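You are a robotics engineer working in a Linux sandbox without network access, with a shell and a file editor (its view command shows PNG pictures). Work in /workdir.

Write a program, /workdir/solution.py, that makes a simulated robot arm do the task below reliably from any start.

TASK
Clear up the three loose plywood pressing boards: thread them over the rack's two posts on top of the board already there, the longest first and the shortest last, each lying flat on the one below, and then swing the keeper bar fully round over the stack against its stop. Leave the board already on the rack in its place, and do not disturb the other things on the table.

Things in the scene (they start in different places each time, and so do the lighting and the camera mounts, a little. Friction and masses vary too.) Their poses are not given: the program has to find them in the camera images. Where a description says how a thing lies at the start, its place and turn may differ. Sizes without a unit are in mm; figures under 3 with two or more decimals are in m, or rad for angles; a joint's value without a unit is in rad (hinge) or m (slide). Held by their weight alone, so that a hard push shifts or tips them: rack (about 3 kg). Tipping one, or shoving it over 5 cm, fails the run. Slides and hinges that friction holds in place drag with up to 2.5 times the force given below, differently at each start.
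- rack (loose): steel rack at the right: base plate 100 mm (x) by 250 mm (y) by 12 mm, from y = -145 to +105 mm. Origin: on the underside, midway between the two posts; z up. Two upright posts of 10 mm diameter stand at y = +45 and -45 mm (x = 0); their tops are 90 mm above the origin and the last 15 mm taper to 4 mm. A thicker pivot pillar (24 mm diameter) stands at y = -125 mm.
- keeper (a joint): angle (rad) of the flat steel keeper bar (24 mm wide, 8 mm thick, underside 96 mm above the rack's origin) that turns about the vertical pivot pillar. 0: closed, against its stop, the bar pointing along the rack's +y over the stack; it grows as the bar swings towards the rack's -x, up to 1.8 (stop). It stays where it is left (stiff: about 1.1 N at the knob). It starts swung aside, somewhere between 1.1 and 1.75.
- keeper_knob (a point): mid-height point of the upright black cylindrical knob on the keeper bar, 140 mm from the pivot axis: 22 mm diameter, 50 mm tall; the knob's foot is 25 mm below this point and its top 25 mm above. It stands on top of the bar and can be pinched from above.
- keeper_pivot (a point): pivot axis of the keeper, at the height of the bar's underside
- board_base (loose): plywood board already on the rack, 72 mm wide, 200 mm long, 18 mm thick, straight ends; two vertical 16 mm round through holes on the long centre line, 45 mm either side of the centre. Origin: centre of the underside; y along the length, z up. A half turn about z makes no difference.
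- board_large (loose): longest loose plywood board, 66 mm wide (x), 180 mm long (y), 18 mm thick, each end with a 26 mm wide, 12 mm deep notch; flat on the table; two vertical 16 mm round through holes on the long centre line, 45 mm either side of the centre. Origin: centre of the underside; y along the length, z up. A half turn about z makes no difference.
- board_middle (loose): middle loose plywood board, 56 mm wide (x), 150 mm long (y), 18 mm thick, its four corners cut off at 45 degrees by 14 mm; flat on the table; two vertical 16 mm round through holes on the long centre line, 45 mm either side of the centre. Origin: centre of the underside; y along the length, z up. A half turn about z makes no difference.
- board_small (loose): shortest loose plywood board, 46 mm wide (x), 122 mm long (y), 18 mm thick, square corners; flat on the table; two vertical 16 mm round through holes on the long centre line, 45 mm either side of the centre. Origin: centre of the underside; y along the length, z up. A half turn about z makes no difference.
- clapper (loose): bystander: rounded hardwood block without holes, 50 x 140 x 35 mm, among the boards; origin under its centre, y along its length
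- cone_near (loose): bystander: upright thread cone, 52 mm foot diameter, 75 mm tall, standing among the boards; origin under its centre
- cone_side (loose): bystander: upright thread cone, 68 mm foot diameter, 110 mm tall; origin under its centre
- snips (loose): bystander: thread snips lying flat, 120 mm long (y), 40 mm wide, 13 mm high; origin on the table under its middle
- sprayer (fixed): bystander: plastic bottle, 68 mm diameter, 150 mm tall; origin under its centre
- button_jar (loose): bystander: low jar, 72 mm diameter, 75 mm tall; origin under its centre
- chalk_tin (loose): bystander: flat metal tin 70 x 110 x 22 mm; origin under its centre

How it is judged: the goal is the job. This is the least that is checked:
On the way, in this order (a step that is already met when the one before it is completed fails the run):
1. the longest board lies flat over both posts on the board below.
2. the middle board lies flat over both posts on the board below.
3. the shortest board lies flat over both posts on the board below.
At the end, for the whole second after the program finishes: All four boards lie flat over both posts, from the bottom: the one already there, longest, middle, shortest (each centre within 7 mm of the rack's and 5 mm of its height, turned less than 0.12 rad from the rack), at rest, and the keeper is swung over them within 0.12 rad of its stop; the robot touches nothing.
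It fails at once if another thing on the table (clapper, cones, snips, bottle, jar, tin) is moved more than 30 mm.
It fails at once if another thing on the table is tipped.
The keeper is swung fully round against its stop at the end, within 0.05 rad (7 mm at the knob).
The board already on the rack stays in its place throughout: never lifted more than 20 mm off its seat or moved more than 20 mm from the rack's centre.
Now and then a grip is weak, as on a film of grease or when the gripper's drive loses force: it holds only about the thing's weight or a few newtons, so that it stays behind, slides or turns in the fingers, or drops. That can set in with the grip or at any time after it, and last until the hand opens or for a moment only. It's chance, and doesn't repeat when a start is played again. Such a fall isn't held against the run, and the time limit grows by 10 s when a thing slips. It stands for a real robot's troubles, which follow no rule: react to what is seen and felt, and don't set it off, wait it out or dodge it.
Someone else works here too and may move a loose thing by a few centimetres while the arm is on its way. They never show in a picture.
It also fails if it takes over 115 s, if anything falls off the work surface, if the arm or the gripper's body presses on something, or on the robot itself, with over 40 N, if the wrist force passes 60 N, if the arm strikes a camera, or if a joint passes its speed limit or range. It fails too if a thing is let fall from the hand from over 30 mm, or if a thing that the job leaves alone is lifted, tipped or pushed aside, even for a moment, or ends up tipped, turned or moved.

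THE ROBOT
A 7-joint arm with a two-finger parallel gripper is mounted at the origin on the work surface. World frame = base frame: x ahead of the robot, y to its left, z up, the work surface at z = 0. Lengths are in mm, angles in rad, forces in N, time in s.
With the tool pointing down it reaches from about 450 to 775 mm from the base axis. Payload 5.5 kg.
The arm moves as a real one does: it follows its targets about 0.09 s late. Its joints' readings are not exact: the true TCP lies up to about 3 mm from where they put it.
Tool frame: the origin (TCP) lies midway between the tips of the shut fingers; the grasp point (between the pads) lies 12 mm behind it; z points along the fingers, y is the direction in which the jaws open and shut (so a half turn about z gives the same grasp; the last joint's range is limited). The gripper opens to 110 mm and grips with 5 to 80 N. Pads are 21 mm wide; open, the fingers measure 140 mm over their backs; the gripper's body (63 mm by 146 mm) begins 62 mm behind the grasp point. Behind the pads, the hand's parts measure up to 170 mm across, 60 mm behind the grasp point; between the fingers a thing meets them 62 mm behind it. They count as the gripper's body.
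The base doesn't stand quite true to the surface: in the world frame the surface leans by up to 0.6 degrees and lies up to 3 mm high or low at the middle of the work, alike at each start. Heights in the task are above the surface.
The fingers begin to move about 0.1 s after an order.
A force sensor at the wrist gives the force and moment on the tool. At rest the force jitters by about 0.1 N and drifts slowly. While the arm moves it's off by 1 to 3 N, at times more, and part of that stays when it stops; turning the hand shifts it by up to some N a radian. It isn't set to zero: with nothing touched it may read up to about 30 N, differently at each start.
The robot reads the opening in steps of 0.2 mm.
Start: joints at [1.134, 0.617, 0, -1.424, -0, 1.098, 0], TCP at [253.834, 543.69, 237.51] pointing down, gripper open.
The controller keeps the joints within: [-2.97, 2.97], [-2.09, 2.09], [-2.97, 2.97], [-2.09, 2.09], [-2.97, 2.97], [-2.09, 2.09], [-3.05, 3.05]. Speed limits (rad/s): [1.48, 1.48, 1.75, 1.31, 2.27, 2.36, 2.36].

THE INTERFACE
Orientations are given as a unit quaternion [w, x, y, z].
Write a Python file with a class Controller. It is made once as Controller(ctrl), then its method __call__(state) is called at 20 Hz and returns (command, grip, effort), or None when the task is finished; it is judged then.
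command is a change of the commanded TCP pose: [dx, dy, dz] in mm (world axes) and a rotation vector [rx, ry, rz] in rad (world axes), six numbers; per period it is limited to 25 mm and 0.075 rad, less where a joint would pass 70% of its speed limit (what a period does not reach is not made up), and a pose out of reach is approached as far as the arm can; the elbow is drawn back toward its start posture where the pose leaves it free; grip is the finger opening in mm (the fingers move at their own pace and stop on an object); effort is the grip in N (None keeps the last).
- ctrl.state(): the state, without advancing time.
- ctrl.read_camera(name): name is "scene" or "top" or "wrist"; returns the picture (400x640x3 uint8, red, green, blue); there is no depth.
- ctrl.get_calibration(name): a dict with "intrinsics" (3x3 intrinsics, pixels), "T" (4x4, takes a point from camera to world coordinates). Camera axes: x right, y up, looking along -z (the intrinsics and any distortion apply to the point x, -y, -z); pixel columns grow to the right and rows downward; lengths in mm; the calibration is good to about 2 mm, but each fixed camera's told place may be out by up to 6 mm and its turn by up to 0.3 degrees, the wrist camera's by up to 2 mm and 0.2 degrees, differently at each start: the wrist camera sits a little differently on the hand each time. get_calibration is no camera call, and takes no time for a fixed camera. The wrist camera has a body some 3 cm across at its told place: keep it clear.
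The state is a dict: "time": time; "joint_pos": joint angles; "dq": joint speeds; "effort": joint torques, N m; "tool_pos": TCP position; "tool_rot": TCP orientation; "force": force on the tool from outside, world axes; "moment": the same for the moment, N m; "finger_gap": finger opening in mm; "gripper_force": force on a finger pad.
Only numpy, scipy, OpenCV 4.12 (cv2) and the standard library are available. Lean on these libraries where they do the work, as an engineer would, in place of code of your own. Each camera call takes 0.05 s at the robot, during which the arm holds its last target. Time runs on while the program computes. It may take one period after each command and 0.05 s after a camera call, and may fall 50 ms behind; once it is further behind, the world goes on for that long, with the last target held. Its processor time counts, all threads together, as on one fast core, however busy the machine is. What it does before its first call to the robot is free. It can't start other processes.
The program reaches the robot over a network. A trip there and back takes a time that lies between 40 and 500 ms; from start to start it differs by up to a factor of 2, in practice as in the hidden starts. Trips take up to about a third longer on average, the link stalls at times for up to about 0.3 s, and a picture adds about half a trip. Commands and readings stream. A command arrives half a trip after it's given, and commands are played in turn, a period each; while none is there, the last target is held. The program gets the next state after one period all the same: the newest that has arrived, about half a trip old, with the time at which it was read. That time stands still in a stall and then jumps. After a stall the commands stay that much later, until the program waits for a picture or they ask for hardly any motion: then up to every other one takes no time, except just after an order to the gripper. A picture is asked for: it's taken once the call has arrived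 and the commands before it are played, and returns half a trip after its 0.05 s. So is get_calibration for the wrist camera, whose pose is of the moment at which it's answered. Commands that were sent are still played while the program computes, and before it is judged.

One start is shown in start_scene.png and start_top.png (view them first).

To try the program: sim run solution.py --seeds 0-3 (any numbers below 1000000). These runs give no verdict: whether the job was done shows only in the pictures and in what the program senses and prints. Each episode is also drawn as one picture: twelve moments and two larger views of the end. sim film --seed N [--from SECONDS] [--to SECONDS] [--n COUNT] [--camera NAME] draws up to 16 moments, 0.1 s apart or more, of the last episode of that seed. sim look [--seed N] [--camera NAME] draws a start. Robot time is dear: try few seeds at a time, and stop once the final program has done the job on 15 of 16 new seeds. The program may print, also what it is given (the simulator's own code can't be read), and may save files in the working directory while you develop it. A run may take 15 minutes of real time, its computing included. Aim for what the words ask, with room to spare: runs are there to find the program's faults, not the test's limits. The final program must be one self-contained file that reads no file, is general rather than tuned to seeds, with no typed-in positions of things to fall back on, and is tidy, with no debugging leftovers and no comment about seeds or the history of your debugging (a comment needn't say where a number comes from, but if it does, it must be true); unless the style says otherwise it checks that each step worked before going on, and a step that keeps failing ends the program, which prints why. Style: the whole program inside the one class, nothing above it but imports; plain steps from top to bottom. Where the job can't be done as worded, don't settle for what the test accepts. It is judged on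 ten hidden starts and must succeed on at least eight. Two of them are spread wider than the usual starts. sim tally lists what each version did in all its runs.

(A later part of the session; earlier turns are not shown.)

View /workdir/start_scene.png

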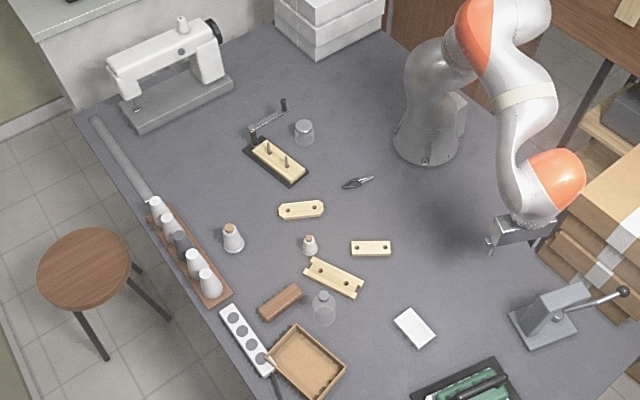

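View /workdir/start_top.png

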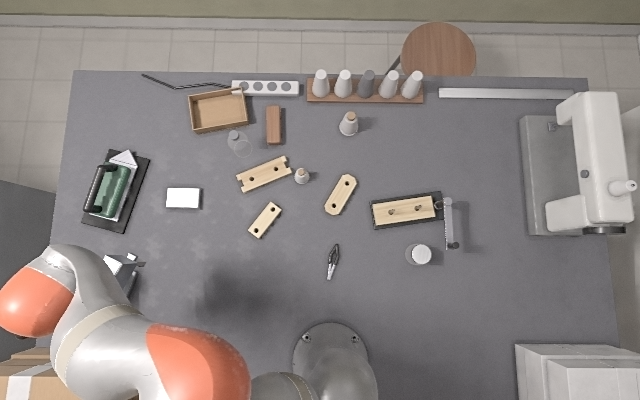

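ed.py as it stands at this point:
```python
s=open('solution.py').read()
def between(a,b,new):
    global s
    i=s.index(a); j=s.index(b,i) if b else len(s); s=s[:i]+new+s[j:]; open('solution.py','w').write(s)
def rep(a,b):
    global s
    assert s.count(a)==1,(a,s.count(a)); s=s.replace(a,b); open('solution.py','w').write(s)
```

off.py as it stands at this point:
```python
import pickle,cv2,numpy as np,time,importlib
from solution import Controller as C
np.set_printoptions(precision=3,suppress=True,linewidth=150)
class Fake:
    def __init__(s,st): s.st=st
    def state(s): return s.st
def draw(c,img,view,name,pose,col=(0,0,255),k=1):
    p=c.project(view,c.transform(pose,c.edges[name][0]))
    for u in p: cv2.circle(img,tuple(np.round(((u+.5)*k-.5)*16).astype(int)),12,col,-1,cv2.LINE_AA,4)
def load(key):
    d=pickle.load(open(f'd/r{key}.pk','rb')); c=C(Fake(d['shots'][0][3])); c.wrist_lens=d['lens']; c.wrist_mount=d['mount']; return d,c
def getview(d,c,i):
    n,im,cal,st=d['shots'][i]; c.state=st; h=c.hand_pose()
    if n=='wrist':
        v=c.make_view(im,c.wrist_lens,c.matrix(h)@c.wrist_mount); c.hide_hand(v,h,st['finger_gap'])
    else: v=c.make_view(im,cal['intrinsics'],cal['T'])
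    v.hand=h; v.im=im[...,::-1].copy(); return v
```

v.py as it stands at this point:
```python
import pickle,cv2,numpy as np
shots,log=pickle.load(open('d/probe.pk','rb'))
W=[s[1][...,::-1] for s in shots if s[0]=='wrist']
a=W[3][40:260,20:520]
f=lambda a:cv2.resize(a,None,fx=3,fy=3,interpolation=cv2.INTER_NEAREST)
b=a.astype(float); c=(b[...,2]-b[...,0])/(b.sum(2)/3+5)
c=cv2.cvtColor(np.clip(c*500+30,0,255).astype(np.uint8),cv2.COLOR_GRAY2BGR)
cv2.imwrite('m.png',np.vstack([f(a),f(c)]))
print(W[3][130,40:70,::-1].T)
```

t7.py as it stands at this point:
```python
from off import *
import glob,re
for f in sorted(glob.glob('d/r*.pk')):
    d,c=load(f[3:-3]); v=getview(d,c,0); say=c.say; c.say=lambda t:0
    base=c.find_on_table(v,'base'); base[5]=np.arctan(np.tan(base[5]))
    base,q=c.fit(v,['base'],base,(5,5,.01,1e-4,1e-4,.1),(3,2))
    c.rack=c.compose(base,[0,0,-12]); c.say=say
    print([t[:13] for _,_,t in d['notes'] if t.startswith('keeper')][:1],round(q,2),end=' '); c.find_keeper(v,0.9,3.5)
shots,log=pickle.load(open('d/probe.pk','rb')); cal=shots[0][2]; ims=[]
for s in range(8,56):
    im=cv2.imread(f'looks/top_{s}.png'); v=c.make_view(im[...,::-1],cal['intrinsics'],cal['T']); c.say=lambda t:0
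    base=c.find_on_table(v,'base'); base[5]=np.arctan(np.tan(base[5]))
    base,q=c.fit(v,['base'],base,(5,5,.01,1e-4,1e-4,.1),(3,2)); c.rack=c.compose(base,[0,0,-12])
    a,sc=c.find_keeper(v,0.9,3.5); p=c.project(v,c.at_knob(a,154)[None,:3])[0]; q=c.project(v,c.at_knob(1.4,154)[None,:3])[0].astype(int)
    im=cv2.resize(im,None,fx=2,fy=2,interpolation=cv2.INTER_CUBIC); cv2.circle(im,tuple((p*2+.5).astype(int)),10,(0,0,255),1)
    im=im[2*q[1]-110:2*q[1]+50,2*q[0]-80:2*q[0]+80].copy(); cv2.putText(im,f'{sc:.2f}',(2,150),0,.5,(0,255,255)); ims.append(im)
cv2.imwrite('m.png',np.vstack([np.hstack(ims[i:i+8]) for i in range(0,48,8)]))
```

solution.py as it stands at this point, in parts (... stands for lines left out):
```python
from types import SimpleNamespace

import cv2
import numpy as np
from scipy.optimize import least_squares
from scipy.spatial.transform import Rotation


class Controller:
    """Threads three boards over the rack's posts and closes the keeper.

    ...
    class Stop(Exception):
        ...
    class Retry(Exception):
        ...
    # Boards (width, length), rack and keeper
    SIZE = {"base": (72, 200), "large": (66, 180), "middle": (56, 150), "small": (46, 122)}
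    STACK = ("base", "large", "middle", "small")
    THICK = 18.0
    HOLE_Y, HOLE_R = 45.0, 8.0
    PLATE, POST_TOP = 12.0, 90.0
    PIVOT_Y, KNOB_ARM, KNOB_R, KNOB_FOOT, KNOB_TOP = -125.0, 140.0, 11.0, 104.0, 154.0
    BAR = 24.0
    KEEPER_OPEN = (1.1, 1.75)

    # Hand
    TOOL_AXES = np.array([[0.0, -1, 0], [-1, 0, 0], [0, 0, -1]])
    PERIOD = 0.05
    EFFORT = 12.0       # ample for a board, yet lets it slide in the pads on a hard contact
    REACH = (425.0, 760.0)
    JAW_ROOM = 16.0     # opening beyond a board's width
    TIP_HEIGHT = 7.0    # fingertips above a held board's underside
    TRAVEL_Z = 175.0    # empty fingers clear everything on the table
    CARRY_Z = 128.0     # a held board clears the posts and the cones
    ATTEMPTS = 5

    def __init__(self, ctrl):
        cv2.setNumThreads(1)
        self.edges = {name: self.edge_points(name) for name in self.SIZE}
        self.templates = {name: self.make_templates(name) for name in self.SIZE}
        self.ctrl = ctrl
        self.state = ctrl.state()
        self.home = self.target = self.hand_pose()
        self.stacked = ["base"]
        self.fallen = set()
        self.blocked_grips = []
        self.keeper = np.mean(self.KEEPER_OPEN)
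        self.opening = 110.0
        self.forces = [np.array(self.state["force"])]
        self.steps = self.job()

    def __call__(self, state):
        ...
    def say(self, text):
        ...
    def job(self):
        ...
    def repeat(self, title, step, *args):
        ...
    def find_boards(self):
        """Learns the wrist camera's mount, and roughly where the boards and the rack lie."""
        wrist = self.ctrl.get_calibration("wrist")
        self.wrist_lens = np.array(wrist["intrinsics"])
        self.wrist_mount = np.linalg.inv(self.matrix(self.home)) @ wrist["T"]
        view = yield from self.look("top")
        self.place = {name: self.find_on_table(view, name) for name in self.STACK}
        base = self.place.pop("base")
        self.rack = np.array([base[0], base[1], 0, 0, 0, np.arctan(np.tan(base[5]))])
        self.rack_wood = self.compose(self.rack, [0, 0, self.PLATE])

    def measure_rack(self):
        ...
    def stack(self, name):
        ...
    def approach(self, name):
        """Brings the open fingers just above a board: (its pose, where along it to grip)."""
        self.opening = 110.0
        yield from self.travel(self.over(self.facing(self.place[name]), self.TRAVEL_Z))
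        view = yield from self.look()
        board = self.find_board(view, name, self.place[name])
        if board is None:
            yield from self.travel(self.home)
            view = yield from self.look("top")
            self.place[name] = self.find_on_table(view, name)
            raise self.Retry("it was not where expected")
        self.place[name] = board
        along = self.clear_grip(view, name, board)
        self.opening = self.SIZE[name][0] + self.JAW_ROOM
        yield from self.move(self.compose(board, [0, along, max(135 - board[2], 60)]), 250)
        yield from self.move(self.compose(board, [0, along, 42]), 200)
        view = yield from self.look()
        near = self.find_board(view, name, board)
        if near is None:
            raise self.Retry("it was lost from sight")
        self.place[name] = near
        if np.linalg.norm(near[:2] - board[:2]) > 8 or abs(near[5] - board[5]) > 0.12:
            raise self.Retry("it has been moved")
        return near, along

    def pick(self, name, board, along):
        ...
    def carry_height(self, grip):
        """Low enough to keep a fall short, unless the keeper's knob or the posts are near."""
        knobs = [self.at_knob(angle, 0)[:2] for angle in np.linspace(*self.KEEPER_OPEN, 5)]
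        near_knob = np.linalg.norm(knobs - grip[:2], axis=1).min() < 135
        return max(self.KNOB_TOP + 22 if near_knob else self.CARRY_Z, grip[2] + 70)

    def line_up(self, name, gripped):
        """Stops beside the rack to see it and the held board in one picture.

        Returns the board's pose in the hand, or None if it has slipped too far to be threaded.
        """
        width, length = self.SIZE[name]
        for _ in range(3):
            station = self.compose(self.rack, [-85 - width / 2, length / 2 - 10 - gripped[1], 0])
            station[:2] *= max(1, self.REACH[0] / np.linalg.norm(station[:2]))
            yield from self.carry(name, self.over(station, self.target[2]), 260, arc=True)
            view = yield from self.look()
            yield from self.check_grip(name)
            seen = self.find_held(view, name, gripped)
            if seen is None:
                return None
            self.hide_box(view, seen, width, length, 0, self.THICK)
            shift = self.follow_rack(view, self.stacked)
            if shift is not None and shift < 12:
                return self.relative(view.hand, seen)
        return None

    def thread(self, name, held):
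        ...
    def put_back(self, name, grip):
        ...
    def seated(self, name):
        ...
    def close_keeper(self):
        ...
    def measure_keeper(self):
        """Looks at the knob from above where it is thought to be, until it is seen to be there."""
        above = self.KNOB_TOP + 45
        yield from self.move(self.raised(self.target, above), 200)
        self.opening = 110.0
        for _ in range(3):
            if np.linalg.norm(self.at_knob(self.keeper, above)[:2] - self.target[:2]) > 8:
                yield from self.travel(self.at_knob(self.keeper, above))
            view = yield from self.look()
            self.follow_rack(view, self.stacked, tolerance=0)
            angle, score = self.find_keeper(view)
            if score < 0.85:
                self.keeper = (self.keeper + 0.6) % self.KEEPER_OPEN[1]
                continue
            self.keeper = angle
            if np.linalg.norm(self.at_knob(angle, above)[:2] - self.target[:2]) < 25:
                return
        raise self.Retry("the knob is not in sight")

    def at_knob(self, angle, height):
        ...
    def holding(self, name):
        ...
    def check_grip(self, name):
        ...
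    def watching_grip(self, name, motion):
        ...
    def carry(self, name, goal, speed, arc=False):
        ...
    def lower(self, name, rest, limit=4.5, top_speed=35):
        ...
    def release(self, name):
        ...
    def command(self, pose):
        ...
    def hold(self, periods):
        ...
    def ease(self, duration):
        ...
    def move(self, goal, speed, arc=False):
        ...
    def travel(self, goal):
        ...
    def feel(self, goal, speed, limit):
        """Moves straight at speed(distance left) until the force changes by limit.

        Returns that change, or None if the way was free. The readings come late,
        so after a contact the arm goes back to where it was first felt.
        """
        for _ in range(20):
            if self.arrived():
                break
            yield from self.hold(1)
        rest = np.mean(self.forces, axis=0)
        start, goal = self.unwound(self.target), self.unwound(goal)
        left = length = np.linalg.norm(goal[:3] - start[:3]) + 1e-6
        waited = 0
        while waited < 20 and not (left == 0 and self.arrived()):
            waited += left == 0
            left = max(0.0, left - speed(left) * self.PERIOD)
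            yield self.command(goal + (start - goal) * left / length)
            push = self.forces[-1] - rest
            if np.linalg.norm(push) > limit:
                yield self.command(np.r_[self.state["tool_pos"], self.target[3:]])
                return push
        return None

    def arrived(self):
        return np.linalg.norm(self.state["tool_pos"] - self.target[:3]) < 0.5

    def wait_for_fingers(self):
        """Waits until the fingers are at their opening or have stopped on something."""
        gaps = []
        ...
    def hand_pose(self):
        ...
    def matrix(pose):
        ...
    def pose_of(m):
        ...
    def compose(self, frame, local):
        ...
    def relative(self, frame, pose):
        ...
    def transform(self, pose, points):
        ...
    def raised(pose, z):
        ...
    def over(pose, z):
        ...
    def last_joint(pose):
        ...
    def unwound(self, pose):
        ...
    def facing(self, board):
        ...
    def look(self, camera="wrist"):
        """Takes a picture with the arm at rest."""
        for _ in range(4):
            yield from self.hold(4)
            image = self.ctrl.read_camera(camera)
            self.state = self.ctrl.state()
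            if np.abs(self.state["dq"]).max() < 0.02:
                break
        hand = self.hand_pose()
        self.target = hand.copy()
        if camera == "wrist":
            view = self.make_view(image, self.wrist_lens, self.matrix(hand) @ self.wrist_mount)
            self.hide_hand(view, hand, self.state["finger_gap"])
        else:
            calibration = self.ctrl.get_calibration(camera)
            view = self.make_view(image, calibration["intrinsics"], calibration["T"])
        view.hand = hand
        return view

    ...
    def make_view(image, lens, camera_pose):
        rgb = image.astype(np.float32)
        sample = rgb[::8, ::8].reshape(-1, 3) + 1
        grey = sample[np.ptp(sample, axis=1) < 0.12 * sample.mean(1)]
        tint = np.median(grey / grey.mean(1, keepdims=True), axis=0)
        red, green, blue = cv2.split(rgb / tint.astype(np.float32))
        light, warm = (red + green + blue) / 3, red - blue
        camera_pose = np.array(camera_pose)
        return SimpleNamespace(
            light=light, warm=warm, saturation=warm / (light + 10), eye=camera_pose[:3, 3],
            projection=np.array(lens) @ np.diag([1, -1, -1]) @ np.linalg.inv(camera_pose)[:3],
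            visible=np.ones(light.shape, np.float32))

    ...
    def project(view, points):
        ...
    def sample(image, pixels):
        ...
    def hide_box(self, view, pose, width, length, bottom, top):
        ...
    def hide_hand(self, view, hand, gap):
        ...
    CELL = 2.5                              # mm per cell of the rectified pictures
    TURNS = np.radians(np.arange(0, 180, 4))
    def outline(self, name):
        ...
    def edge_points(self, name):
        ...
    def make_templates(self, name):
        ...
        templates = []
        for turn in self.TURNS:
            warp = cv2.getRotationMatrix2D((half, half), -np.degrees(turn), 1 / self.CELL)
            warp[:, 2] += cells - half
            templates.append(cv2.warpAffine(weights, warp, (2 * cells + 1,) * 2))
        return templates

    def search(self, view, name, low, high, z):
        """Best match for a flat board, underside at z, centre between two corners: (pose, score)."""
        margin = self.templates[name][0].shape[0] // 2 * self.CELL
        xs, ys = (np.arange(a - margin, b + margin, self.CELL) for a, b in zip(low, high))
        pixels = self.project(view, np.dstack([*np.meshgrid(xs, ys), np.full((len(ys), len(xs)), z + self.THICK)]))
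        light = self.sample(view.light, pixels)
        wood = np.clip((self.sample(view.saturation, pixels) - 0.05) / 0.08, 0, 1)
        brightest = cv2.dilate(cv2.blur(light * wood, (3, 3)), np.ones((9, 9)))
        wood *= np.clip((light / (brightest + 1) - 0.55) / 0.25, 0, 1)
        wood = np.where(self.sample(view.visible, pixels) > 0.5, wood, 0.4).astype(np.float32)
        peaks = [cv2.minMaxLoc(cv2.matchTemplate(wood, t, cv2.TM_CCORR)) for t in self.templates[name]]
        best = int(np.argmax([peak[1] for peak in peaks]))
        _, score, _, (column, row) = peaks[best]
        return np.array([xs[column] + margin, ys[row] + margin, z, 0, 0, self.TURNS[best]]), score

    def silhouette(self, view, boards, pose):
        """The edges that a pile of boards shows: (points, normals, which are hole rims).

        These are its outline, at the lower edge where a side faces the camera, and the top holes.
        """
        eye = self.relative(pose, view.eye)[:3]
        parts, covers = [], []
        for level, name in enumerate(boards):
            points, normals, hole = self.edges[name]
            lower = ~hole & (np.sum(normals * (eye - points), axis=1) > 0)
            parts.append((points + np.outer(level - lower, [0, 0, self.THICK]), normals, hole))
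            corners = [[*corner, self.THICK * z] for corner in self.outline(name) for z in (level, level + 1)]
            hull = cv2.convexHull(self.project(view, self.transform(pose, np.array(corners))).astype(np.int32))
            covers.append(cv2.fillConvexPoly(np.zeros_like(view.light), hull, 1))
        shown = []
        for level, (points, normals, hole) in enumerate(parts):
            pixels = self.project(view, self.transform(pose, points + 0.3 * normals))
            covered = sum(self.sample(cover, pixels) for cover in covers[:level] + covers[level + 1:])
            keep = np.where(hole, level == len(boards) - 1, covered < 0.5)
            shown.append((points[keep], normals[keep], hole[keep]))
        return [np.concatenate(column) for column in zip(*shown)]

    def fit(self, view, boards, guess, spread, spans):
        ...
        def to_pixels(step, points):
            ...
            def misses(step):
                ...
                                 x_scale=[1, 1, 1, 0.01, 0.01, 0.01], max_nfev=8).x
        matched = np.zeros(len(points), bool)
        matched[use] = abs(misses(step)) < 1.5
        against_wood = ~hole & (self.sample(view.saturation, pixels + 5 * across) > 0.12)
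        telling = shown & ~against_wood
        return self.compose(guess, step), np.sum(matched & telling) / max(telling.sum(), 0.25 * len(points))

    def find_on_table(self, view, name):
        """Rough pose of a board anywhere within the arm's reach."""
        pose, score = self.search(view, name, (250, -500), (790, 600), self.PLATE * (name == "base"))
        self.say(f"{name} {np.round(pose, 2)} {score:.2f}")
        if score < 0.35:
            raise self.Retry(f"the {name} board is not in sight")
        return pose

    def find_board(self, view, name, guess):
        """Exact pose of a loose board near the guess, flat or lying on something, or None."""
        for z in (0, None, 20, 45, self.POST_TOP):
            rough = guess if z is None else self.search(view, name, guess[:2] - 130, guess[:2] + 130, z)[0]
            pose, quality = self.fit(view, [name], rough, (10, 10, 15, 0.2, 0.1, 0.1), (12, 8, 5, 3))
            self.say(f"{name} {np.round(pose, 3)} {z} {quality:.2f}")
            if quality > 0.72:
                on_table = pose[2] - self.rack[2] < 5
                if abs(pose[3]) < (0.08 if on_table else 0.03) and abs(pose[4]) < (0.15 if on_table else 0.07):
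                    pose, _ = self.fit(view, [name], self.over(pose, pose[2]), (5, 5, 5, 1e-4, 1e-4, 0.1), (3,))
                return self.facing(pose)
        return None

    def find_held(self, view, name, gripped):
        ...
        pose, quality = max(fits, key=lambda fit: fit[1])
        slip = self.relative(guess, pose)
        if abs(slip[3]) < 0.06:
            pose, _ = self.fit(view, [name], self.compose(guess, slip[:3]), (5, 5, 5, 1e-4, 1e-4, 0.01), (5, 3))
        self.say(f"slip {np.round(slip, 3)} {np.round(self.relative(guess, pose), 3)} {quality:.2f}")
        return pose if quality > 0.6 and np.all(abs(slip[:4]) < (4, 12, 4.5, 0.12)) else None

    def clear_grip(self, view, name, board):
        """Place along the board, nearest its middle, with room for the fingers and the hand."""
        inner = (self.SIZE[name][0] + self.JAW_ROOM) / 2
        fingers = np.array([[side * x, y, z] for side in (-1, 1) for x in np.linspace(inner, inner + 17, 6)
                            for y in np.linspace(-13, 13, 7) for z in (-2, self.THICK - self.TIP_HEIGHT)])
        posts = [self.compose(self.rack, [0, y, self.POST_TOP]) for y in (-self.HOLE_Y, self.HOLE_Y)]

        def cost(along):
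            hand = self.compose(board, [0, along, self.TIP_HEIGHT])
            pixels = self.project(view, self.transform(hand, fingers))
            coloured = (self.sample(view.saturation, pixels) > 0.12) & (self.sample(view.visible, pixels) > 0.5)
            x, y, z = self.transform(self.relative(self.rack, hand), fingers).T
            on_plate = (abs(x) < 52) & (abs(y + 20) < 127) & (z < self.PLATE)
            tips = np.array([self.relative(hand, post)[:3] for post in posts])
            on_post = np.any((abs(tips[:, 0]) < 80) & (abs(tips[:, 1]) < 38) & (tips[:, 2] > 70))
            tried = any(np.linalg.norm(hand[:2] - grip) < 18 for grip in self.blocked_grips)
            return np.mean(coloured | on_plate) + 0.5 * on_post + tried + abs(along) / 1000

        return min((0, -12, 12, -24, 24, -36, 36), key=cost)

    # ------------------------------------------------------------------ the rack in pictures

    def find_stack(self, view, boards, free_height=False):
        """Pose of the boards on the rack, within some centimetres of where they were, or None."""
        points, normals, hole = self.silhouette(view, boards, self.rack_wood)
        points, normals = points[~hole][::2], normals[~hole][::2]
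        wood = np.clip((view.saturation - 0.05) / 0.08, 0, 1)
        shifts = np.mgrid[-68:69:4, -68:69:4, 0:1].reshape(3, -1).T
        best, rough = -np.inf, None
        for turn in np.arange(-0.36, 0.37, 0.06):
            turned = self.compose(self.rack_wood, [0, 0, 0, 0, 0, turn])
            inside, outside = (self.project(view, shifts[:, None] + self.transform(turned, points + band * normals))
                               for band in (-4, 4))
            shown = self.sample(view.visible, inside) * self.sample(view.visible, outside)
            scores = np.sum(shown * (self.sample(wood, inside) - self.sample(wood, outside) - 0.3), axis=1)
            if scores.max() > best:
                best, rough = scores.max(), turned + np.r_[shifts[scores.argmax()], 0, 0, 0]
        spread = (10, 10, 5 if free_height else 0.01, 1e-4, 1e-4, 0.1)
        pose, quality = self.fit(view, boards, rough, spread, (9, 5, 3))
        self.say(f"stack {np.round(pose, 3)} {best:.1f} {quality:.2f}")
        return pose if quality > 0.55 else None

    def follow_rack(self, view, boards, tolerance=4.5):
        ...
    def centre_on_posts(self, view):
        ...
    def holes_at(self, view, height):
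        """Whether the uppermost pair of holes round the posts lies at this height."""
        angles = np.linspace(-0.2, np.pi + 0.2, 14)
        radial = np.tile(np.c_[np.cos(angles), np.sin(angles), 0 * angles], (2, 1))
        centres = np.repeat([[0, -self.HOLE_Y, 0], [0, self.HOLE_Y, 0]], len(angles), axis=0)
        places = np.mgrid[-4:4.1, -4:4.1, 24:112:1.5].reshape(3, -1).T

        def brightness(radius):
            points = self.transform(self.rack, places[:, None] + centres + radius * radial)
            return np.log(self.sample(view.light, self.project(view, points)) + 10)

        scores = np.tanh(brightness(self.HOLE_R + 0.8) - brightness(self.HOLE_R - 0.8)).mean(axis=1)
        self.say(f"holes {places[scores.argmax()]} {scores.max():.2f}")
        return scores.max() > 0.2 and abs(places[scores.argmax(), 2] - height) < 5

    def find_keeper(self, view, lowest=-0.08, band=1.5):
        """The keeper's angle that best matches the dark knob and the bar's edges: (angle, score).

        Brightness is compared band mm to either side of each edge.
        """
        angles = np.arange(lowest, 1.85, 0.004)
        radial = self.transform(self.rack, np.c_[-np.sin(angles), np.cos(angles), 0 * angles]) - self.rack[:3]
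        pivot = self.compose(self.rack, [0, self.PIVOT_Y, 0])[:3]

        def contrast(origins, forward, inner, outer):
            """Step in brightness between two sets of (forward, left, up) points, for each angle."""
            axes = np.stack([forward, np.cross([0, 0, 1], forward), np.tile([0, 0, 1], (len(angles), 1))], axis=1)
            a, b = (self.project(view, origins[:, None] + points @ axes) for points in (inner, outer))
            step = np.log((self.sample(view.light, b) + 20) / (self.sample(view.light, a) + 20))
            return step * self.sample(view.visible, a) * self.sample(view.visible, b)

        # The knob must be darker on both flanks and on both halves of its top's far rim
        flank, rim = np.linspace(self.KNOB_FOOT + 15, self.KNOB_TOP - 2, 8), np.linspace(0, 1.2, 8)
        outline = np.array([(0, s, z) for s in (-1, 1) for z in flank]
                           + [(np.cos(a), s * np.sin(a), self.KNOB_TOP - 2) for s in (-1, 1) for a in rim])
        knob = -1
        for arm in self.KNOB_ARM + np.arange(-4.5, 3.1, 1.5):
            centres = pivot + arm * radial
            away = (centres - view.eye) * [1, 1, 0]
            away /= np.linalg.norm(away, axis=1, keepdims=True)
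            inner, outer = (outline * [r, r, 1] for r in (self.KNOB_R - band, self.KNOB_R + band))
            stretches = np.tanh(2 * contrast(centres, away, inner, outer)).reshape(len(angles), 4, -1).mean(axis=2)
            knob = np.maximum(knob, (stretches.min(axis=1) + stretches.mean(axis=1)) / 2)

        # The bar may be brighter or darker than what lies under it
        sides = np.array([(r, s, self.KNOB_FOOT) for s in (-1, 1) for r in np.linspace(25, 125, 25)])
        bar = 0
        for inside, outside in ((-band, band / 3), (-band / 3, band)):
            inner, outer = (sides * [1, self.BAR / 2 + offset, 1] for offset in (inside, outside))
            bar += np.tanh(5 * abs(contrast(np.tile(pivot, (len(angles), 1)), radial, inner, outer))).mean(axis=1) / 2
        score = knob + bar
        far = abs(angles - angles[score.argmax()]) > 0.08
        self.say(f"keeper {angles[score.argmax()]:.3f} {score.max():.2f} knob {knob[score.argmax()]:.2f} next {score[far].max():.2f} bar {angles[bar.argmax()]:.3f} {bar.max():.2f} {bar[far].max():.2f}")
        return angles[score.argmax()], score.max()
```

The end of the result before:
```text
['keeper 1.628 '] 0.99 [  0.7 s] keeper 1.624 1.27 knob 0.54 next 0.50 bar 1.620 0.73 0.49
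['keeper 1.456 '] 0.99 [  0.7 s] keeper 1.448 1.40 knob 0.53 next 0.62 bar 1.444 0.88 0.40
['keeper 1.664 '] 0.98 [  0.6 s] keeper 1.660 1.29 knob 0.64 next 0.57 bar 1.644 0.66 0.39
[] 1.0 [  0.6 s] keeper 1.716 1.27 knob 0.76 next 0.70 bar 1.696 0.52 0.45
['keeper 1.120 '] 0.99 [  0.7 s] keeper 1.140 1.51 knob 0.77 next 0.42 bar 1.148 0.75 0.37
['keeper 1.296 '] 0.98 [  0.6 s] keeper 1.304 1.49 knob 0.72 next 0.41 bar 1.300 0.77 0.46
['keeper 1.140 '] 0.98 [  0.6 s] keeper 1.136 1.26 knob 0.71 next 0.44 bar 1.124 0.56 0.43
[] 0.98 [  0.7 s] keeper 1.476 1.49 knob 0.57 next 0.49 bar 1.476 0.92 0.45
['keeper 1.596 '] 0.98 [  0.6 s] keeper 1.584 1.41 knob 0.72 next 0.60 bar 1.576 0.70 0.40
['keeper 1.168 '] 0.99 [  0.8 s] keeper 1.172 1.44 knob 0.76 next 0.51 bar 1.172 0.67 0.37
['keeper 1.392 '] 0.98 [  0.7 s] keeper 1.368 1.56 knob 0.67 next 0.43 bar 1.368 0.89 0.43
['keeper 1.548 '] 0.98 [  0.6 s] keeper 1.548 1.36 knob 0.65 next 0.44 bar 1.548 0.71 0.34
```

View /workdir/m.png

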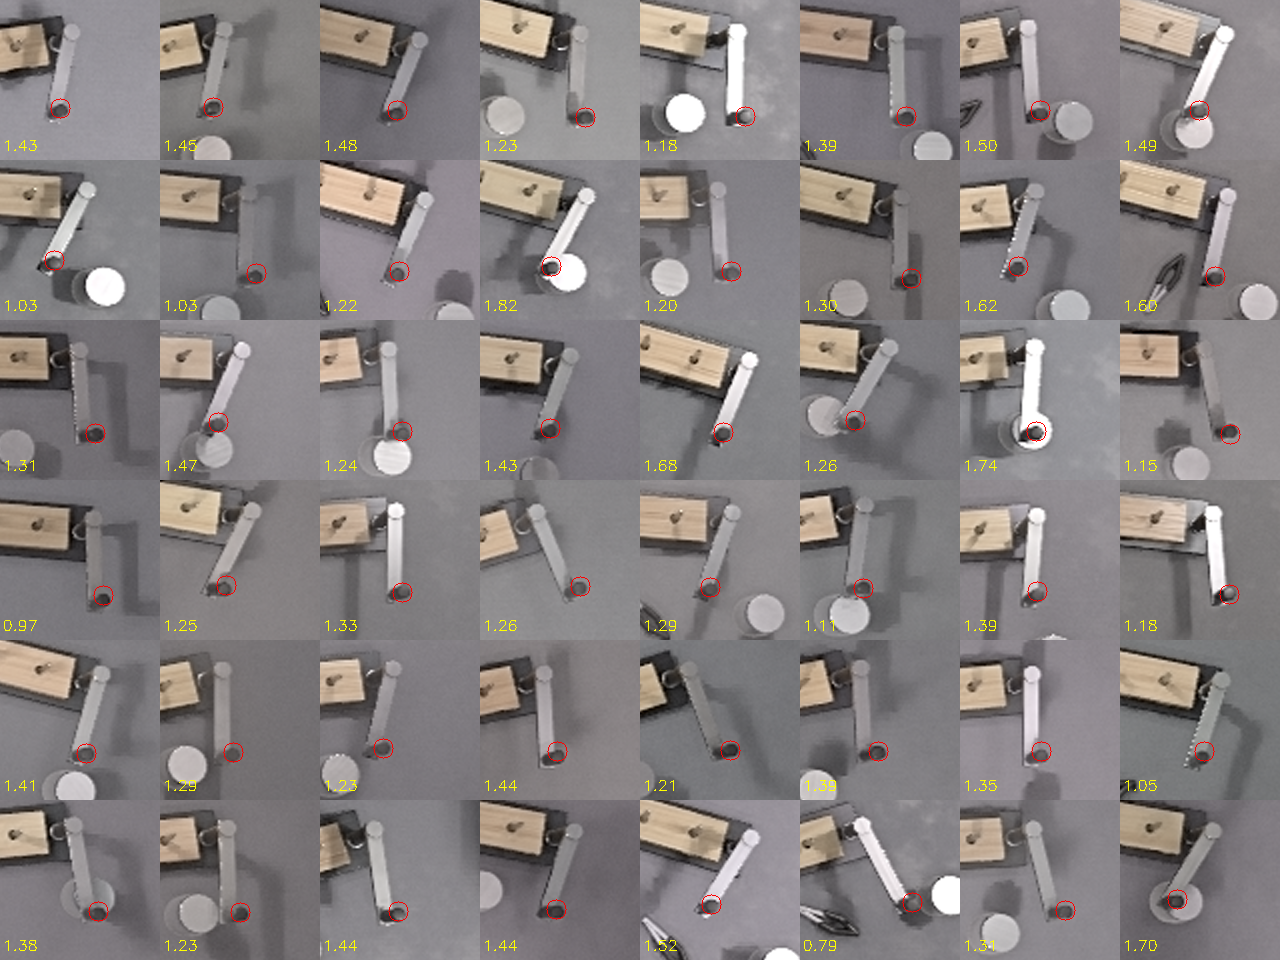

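```bash
cd /workdir; python3 - <<'E'
from ed import *
rep("    BAR = 24.0\n    KEEPER_OPEN = (1.1, 1.75)\n","    BAR_WIDTH, BAR_LENGTH, KEEPER_MAX = 24.0, 156.0, 1.8\n")
rep("self.BAR / 2","self.BAR_WIDTH / 2")
rep("        self.keeper = np.mean(self.KEEPER_OPEN)\n","")
rep("% self.KEEPER_OPEN[1]","% self.KEEPER_MAX")
rep("np.arange(lowest, 1.85, 0.004)","np.arange(lowest, self.KEEPER_MAX + 0.05, 0.004)")
rep("REACH = (425.0, 760.0)","REACH = (415.0, 785.0)")
rep("self.REACH[0] / np.linalg.norm(station[:2])","(self.REACH[0] + 10) / np.linalg.norm(station[:2])")
rep('''        self.rack = np.array([base[0], base[1], 0, 0, 0, np.arctan(np.tan(base[5]))])
        self.rack_wood = self.compose(self.rack, [0, 0, self.PLATE])
''','''        base[5] = np.arctan(np.tan(base[5]))  # the pivot is at the end on the robot's right
        self.rack_wood, _ = self.fit(view, self.stacked, base, (5, 5, 0.01, 1e-4, 1e-4, 0.1), (3, 2))
        self.rack = self.compose(self.rack_wood, [0, 0, -self.PLATE])
        self.keeper, _ = self.find_keeper(view, lowest=0.9, band=3.5)
''')
rep('''        knobs = [self.at_knob(angle, 0)[:2] for angle in np.linspace(*self.KEEPER_OPEN, 5)]
        near_knob = np.linalg.norm(knobs - grip[:2], axis=1).min() < 135
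''','''        near_knob = np.linalg.norm(self.at_knob(self.keeper, 0)[:2] - grip[:2]) < 140
''')
rep('''        along = self.clear_grip(view, name, board)
''','''        board, along = self.choose_grip(view, name, board)
''')
between("    def clear_grip","    # ------------------------------------------------------------------ the rack in",'''    # ------------------------------------------------------------------ room for the hand

    def choose_grip(self, view, name, board):
        """The grip nearest the board's middle with room for the hand: (board's pose, place along it)."""
        inner = (self.SIZE[name][0] + self.JAW_ROOM) / 2
        fingers = np.array([[side * x, y, z] for side in (-1, 1) for x in np.linspace(inner, inner + 17, 6)
                            for y in np.linspace(-13, 13, 7) for z in (-2, self.THICK - self.TIP_HEIGHT)])
        rack = self.rack_surface()
        options = []
        for turn in (0, np.pi):
            pose = self.compose(board, [0, 0, 0, 0, 0, turn])
            for along in (0, -12, 12, -24, 24, -36, 36):
                hand = self.compose(pose, [0, along, self.TIP_HEIGHT])
                x, y, z = self.transform(self.relative(hand, self.rack), rack).T
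                overlaps = (z[(abs(abs(x) - inner - 7.5) < 9.5) & (abs(y) < 13)],     # fingers
                            z[(abs(x) < 78) & (abs(y) < 37)] - 72,                    # body
                            z[(abs(x) < 40) & (abs(y - 60) < 42)] - 115)              # camera
                overlap = np.concatenate(overlaps).max(initial=0)
                in_reach = self.REACH[0] < np.linalg.norm(hand[:2]) < self.REACH[1]
                tried = any(np.linalg.norm(hand[:2] - grip) < 18 for grip in self.blocked_grips)
                if overlap < 7 and in_reach and not tried and abs(self.last_joint(hand)) < 2.75:
                    pixels = self.project(view, self.transform(hand, fingers))
                    clutter = np.mean((self.sample(view.saturation, pixels) > 0.12) * self.sample(view.visible, pixels))
                    options.append((clutter + overlap / 20 + abs(along) / 1000 + turn / 50, pose, along))
        if not options:
            raise self.Stop(f"the {name} board lies where the fingers cannot get at it")
        return min(options, key=lambda option: option[0])[1:]

    def rack_surface(self):
        """Points, in the rack's frame, on the tops of its plate, boards, posts, bar and knob."""
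        def patch(centre, width, length):
            grid = np.meshgrid(*(np.linspace(-size / 2, size / 2, int(size / 5) + 2) for size in (width, length)), 0)
            return self.transform(centre, np.reshape(grid, (3, -1)).T)

        bar = [0, self.PIVOT_Y, 0, 0, 0, self.keeper]
        parts = [patch([0, -20, self.PLATE], 100, 250),
                 patch(self.compose(bar, [0, self.BAR_LENGTH / 2 - 8, self.KNOB_FOOT]), 30, self.BAR_LENGTH + 16),
                 patch(self.compose(bar, [0, self.KNOB_ARM, self.KNOB_TOP]), 28, 28)]
        parts += [patch([0, y, self.POST_TOP], 8, 8) for y in (-self.HOLE_Y, self.HOLE_Y)]
        parts += [patch([0, 0, self.PLATE + self.THICK * level], *self.SIZE[name])
                  for level, name in enumerate(self.stacked, 1)]
        return np.concatenate(parts)

''')
rep('''        for _ in range(20):
            if self.arrived():
                break
            yield from self.hold(1)
        rest =''','''        yield from self.settle()
        rest =''')
rep('''    def arrived(self):''','''    def settle(self):
        """Waits for the arm to reach its target, and makes up any motion that the robot cut short."""
        for waited in range(60):
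            if self.arrived():
                return
            if waited == 25 and self.at_rest():
                goal, self.target = self.target, self.hand_pose()
                yield from self.move(goal, 60)
            yield from self.hold(1)

    def at_rest(self):
        return np.abs(self.state["dq"]).max() < 0.02

    def arrived(self):''')
rep('''            if np.abs(self.state["dq"]).max() < 0.02:
                break
        hand''','''            if self.at_rest():
                break
        hand''')
rep("abs(places[scores.argmax(), 2] - height) < 5","abs(places[scores.argmax(), 2] - height) < 6")
E
cat > t8.py <<'E'
from off import *
import glob
shots,log=pickle.load(open('d/probe.pk','rb'))
c=C(Fake(shots[0][3])); cal=shots[0][2]; rows=[]
for s in range(80):
    im=cv2.imread(f'looks/top_{s}.png')
    for k in c.SIZE:
        v=c.make_view(im[...,::-1],cal['intrinsics'],cal['T']); z=12*(k=='base')
        p,sc=c.search(v,k,(250,-500),(790,600),z); _,q=c.fit(v,[k],p,(5,5,.01,1e-4,1e-4,.1),(3,2))
        m=np.ones_like(v.light); v.visible=m; c.hide_box(v,p,*c.SIZE[k],0,18); v.saturation*=m; v.visible=np.ones_like(m)
        p2,sc2=c.search(v,k,(250,-500),(790,600),z)
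        rows.append((round(sc-sc2,2),s,k,round(sc,2),round(sc2,2),round(q,2),p2[:2]))
for r in sorted(rows,key=lambda r:r[0])[:12]: print(r)
for f in sorted(glob.glob('d/r*.pk')):
    d=pickle.load(open(f,'rb')); Q=np.array([l[0]['joint_pos'] for l in d['log']]); D=np.array([l[0]['dq'] for l in d['log']])
    print(abs(Q).max(0), (abs(D).max(0)/[1.48,1.48,1.75,1.31,2.27,2.36,2.36]).round(2))
E
python3 t8.py
```

```text
(0.01, 76, 'middle', 0.53, 0.52, np.float64(0.84), array([605. , 367.5]))
(0.02, 6, 'large', 0.52, 0.51, np.float64(0.97), array([447.5, -10. ]))
(0.03, 8, 'middle', 0.61, 0.59, np.float64(1.0), array([570. , 207.5]))
(0.05, 35, 'middle', 0.57, 0.52, np.float64(0.98), array([582.5, 377.5]))
(0.05, 76, 'large', 0.63, 0.58, np.float64(0.99), array([602.5, 367.5]))
(0.08, 36, 'base', 0.73, 0.64, np.float64(0.98), array([560. , 337.5]))
(0.1, 68, 'base', 0.7, 0.61, np.float64(0.99), array([545., 155.]))
(0.1, 76, 'base', 0.74, 0.64, np.float64(0.98), array([415., 430.]))
(0.11, 36, 'large', 0.63, 0.52, np.float64(1.0), array([470.,  10.]))
(0.11, 50, 'large', 0.64, 0.52, np.float64(1.0), array([412.5, 177.5]))
(0.12, 13, 'large', 0.63, 0.51, np.float64(1.0), array([610., 145.]))
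(0.12, 29, 'base', 0.72, 0.59, np.float64(0.99), array([542.5,  -2.5]))
[1.134 1.115 0.31  2.051 0.226 1.223 1.995] [0.38 0.29 0.16 0.58 0.31 0.19 0.64]
[1.134 0.985 0.314 2.07  0.238 1.098 2.364] [0.46 0.29 0.14 0.43 0.07 0.2  0.55]
[1.134 1.088 0.329 1.983 0.288 1.108 1.607] [0.42 0.28 0.14 0.45 0.06 0.19 0.39]
[1.134 0.905 0.087 1.924 0.063 1.098 1.904] [0.42 0.34 0.09 0.7  0.08 0.49 0.44]
[1.134 1.04  0.302 1.957 0.215 1.098 2.66 ] [0.45 0.26 0.16 0.52 0.1  0.18 0.48]
[1.134 1.106 0.299 1.835 0.221 1.178 2.47 ] [0.39 0.26 0.14 0.47 0.1  0.17 0.59]
[1.134 1.153 0.284 1.953 0.216 1.176 2.426] [0.44 0.28 0.14 0.57 0.1  0.18 0.47]
[1.134 1.177 0.239 1.879 0.207 1.231 1.553] [0.49 0.26 0.14 0.33 0.1  0.17 0.65]
[1.134 1.108 0.315 1.923 0.235 1.132 2.445] [0.43 0.27 0.16 0.5  0.1  0.18 0.4 ]
[1.134 1.167 0.295 1.989 0.217 1.195 1.989] [0.45 0.33 0.14 0.64 0.09 0.19 0.59]
[1.134 1.119 0.287 1.825 0.221 1.158 1.791] [0.4  0.33 0.13 0.58 0.07 0.18 0.6 ]
[1.134 1.105 0.297 1.981 0.234 1.131 2.418] [0.42 0.31 0.14 0.61 0.09 0.18 0.59]
```

```bash
cd /workdir; python3 - <<'E'
from ed import *
rep("from scipy.optimize import least_squares","from scipy.optimize import least_squares, linear_sum_assignment")
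between("    def search(self","    def silhouette",'''    def match(self, view, name, low, high, z):
        """Tries a flat board, underside at z, all over a rectangle: (best pose per cell, its score)."""
        margin = len(self.templates[name][0]) // 2
        xs, ys = (a + self.CELL * np.arange(-margin, int((b - a) / self.CELL) + margin) for a, b in zip(low, high))
        x, y = np.meshgrid(xs, ys)
        pixels = self.project(view, np.dstack([x, y, np.full_like(x, z + self.THICK)]))
        light = self.sample(view.light, pixels)
        wood = self.sample(view.wood, pixels)
        brightest = cv2.dilate(cv2.blur(light * wood, (3, 3)), np.ones((9, 9)))
        wood *= np.clip((light / (brightest + 1) - 0.55) / 0.25, 0, 1)  # leaves out dark sides and holes
        wood[self.sample(view.visible, pixels) < 0.5] = 0.4
        scores = np.array([cv2.matchTemplate(wood, t, cv2.TM_CCORR).ravel() for t in self.templates[name]])
        poses = np.zeros((scores.shape[1], 6))
        poses[:, 0], poses[:, 1] = (c[margin:-margin, margin:-margin].ravel() for c in (x, y))
        poses[:, 2], poses[:, 5] = z, self.TURNS[scores.argmax(axis=0)]
        return poses, scores.max(axis=0)

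''')
between("    def find_on_table","    def find_board(self",'''    def find_on_table(self, view):
        """Rough poses of the bottom board and the loose ones, each matched to a place of its own."""
        names = ["base"] + [name for name in self.STACK if name not in self.stacked]
        maps = [self.match(view, name, (250, -550), (800, 600), self.PLATE * (name == "base")) for name in names]
        poses, scores = (np.array(column) for column in zip(*maps))
        free, cells = scores.max(axis=0), []
        for _ in range(8):
            distance = np.linalg.norm(poses[0, :, :2] - poses[0, free.argmax(), :2], axis=1)
            cells.append(np.where(distance < 20, scores, -1).argmax(axis=1))
            free[distance < 50] = -1
        cells = np.transpose(cells)
        found = {}
        for i, place in zip(*linear_sum_assignment(np.take_along_axis(scores, cells, axis=1), maximize=True)):
            if scores[i, cells[i, place]] > 0.3:
                found[names[i]] = poses[i, cells[i, place]]
        return found

''')
rep('''            rough = guess if z is None else self.search(view, name, guess[:2] - 130, guess[:2] + 130, z)[0]
''','''            rough = guess
            if z is not None:
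                poses, scores = self.match(view, name, guess[:2] - 130, guess[:2] + 130, z)
                rough = poses[scores.argmax()]
''')
rep('''        self.place = {name: self.find_on_table(view, name) for name in self.STACK}
''','''        self.place = self.find_on_table(view)
        if len(self.place) < len(self.STACK):
            raise self.Retry(f"only {sorted(self.place)} are in sight")
''')
rep('''            self.place[name] = self.find_on_table(view, name)
''','''            self.place.update(self.find_on_table(view))
''')
rep('''        base = self.place.pop("base")
''','''        base = self.place["base"]
''')
rep('''        camera_pose = np.array(camera_pose)
        return SimpleNamespace(
            light=light, warm=warm, saturation=warm / (light + 10), eye=camera_pose[:3, 3],
''','''        saturation = warm / (light + 10)
        return SimpleNamespace(
            light=light, warm=warm, saturation=saturation, wood=np.clip((saturation - 0.05) / 0.08, 0, 1),
            eye=np.array(camera_pose)[:3, 3],
''')
rep('''        wood = np.clip((view.saturation - 0.05) / 0.08, 0, 1)
''','')
rep("(self.sample(wood, inside) - self.sample(wood, outside) - 0.3)","(self.sample(view.wood, inside) - self.sample(view.wood, outside) - 0.3)")
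E
cat > t9.py <<'E'
from off import *
shots,log=pickle.load(open('d/probe.pk','rb'))
c=C(Fake(shots[0][3])); cal=shots[0][2]; ims=[]
for s in range(32,80):
    im=cv2.imread(f'looks/top_{s}.png'); t=time.time()
    v=c.make_view(im[...,::-1],cal['intrinsics'],cal['T']); F=c.find_on_table(v); t=time.time()-t
    for n,col in zip(c.SIZE,[(255,0,0),(0,0,255),(0,255,0),(255,0,255)]): draw(c,im,v,n,F[n],col)
    ims.append(im[100:300,180:470])
print(t)
cv2.imwrite('m.png',np.vstack([np.hstack(ims[i:i+6]) for i in range(0,48,6)]))
E
python3 t9.py
```

View /workdir/m.png

```text
0.6057097911834717
```

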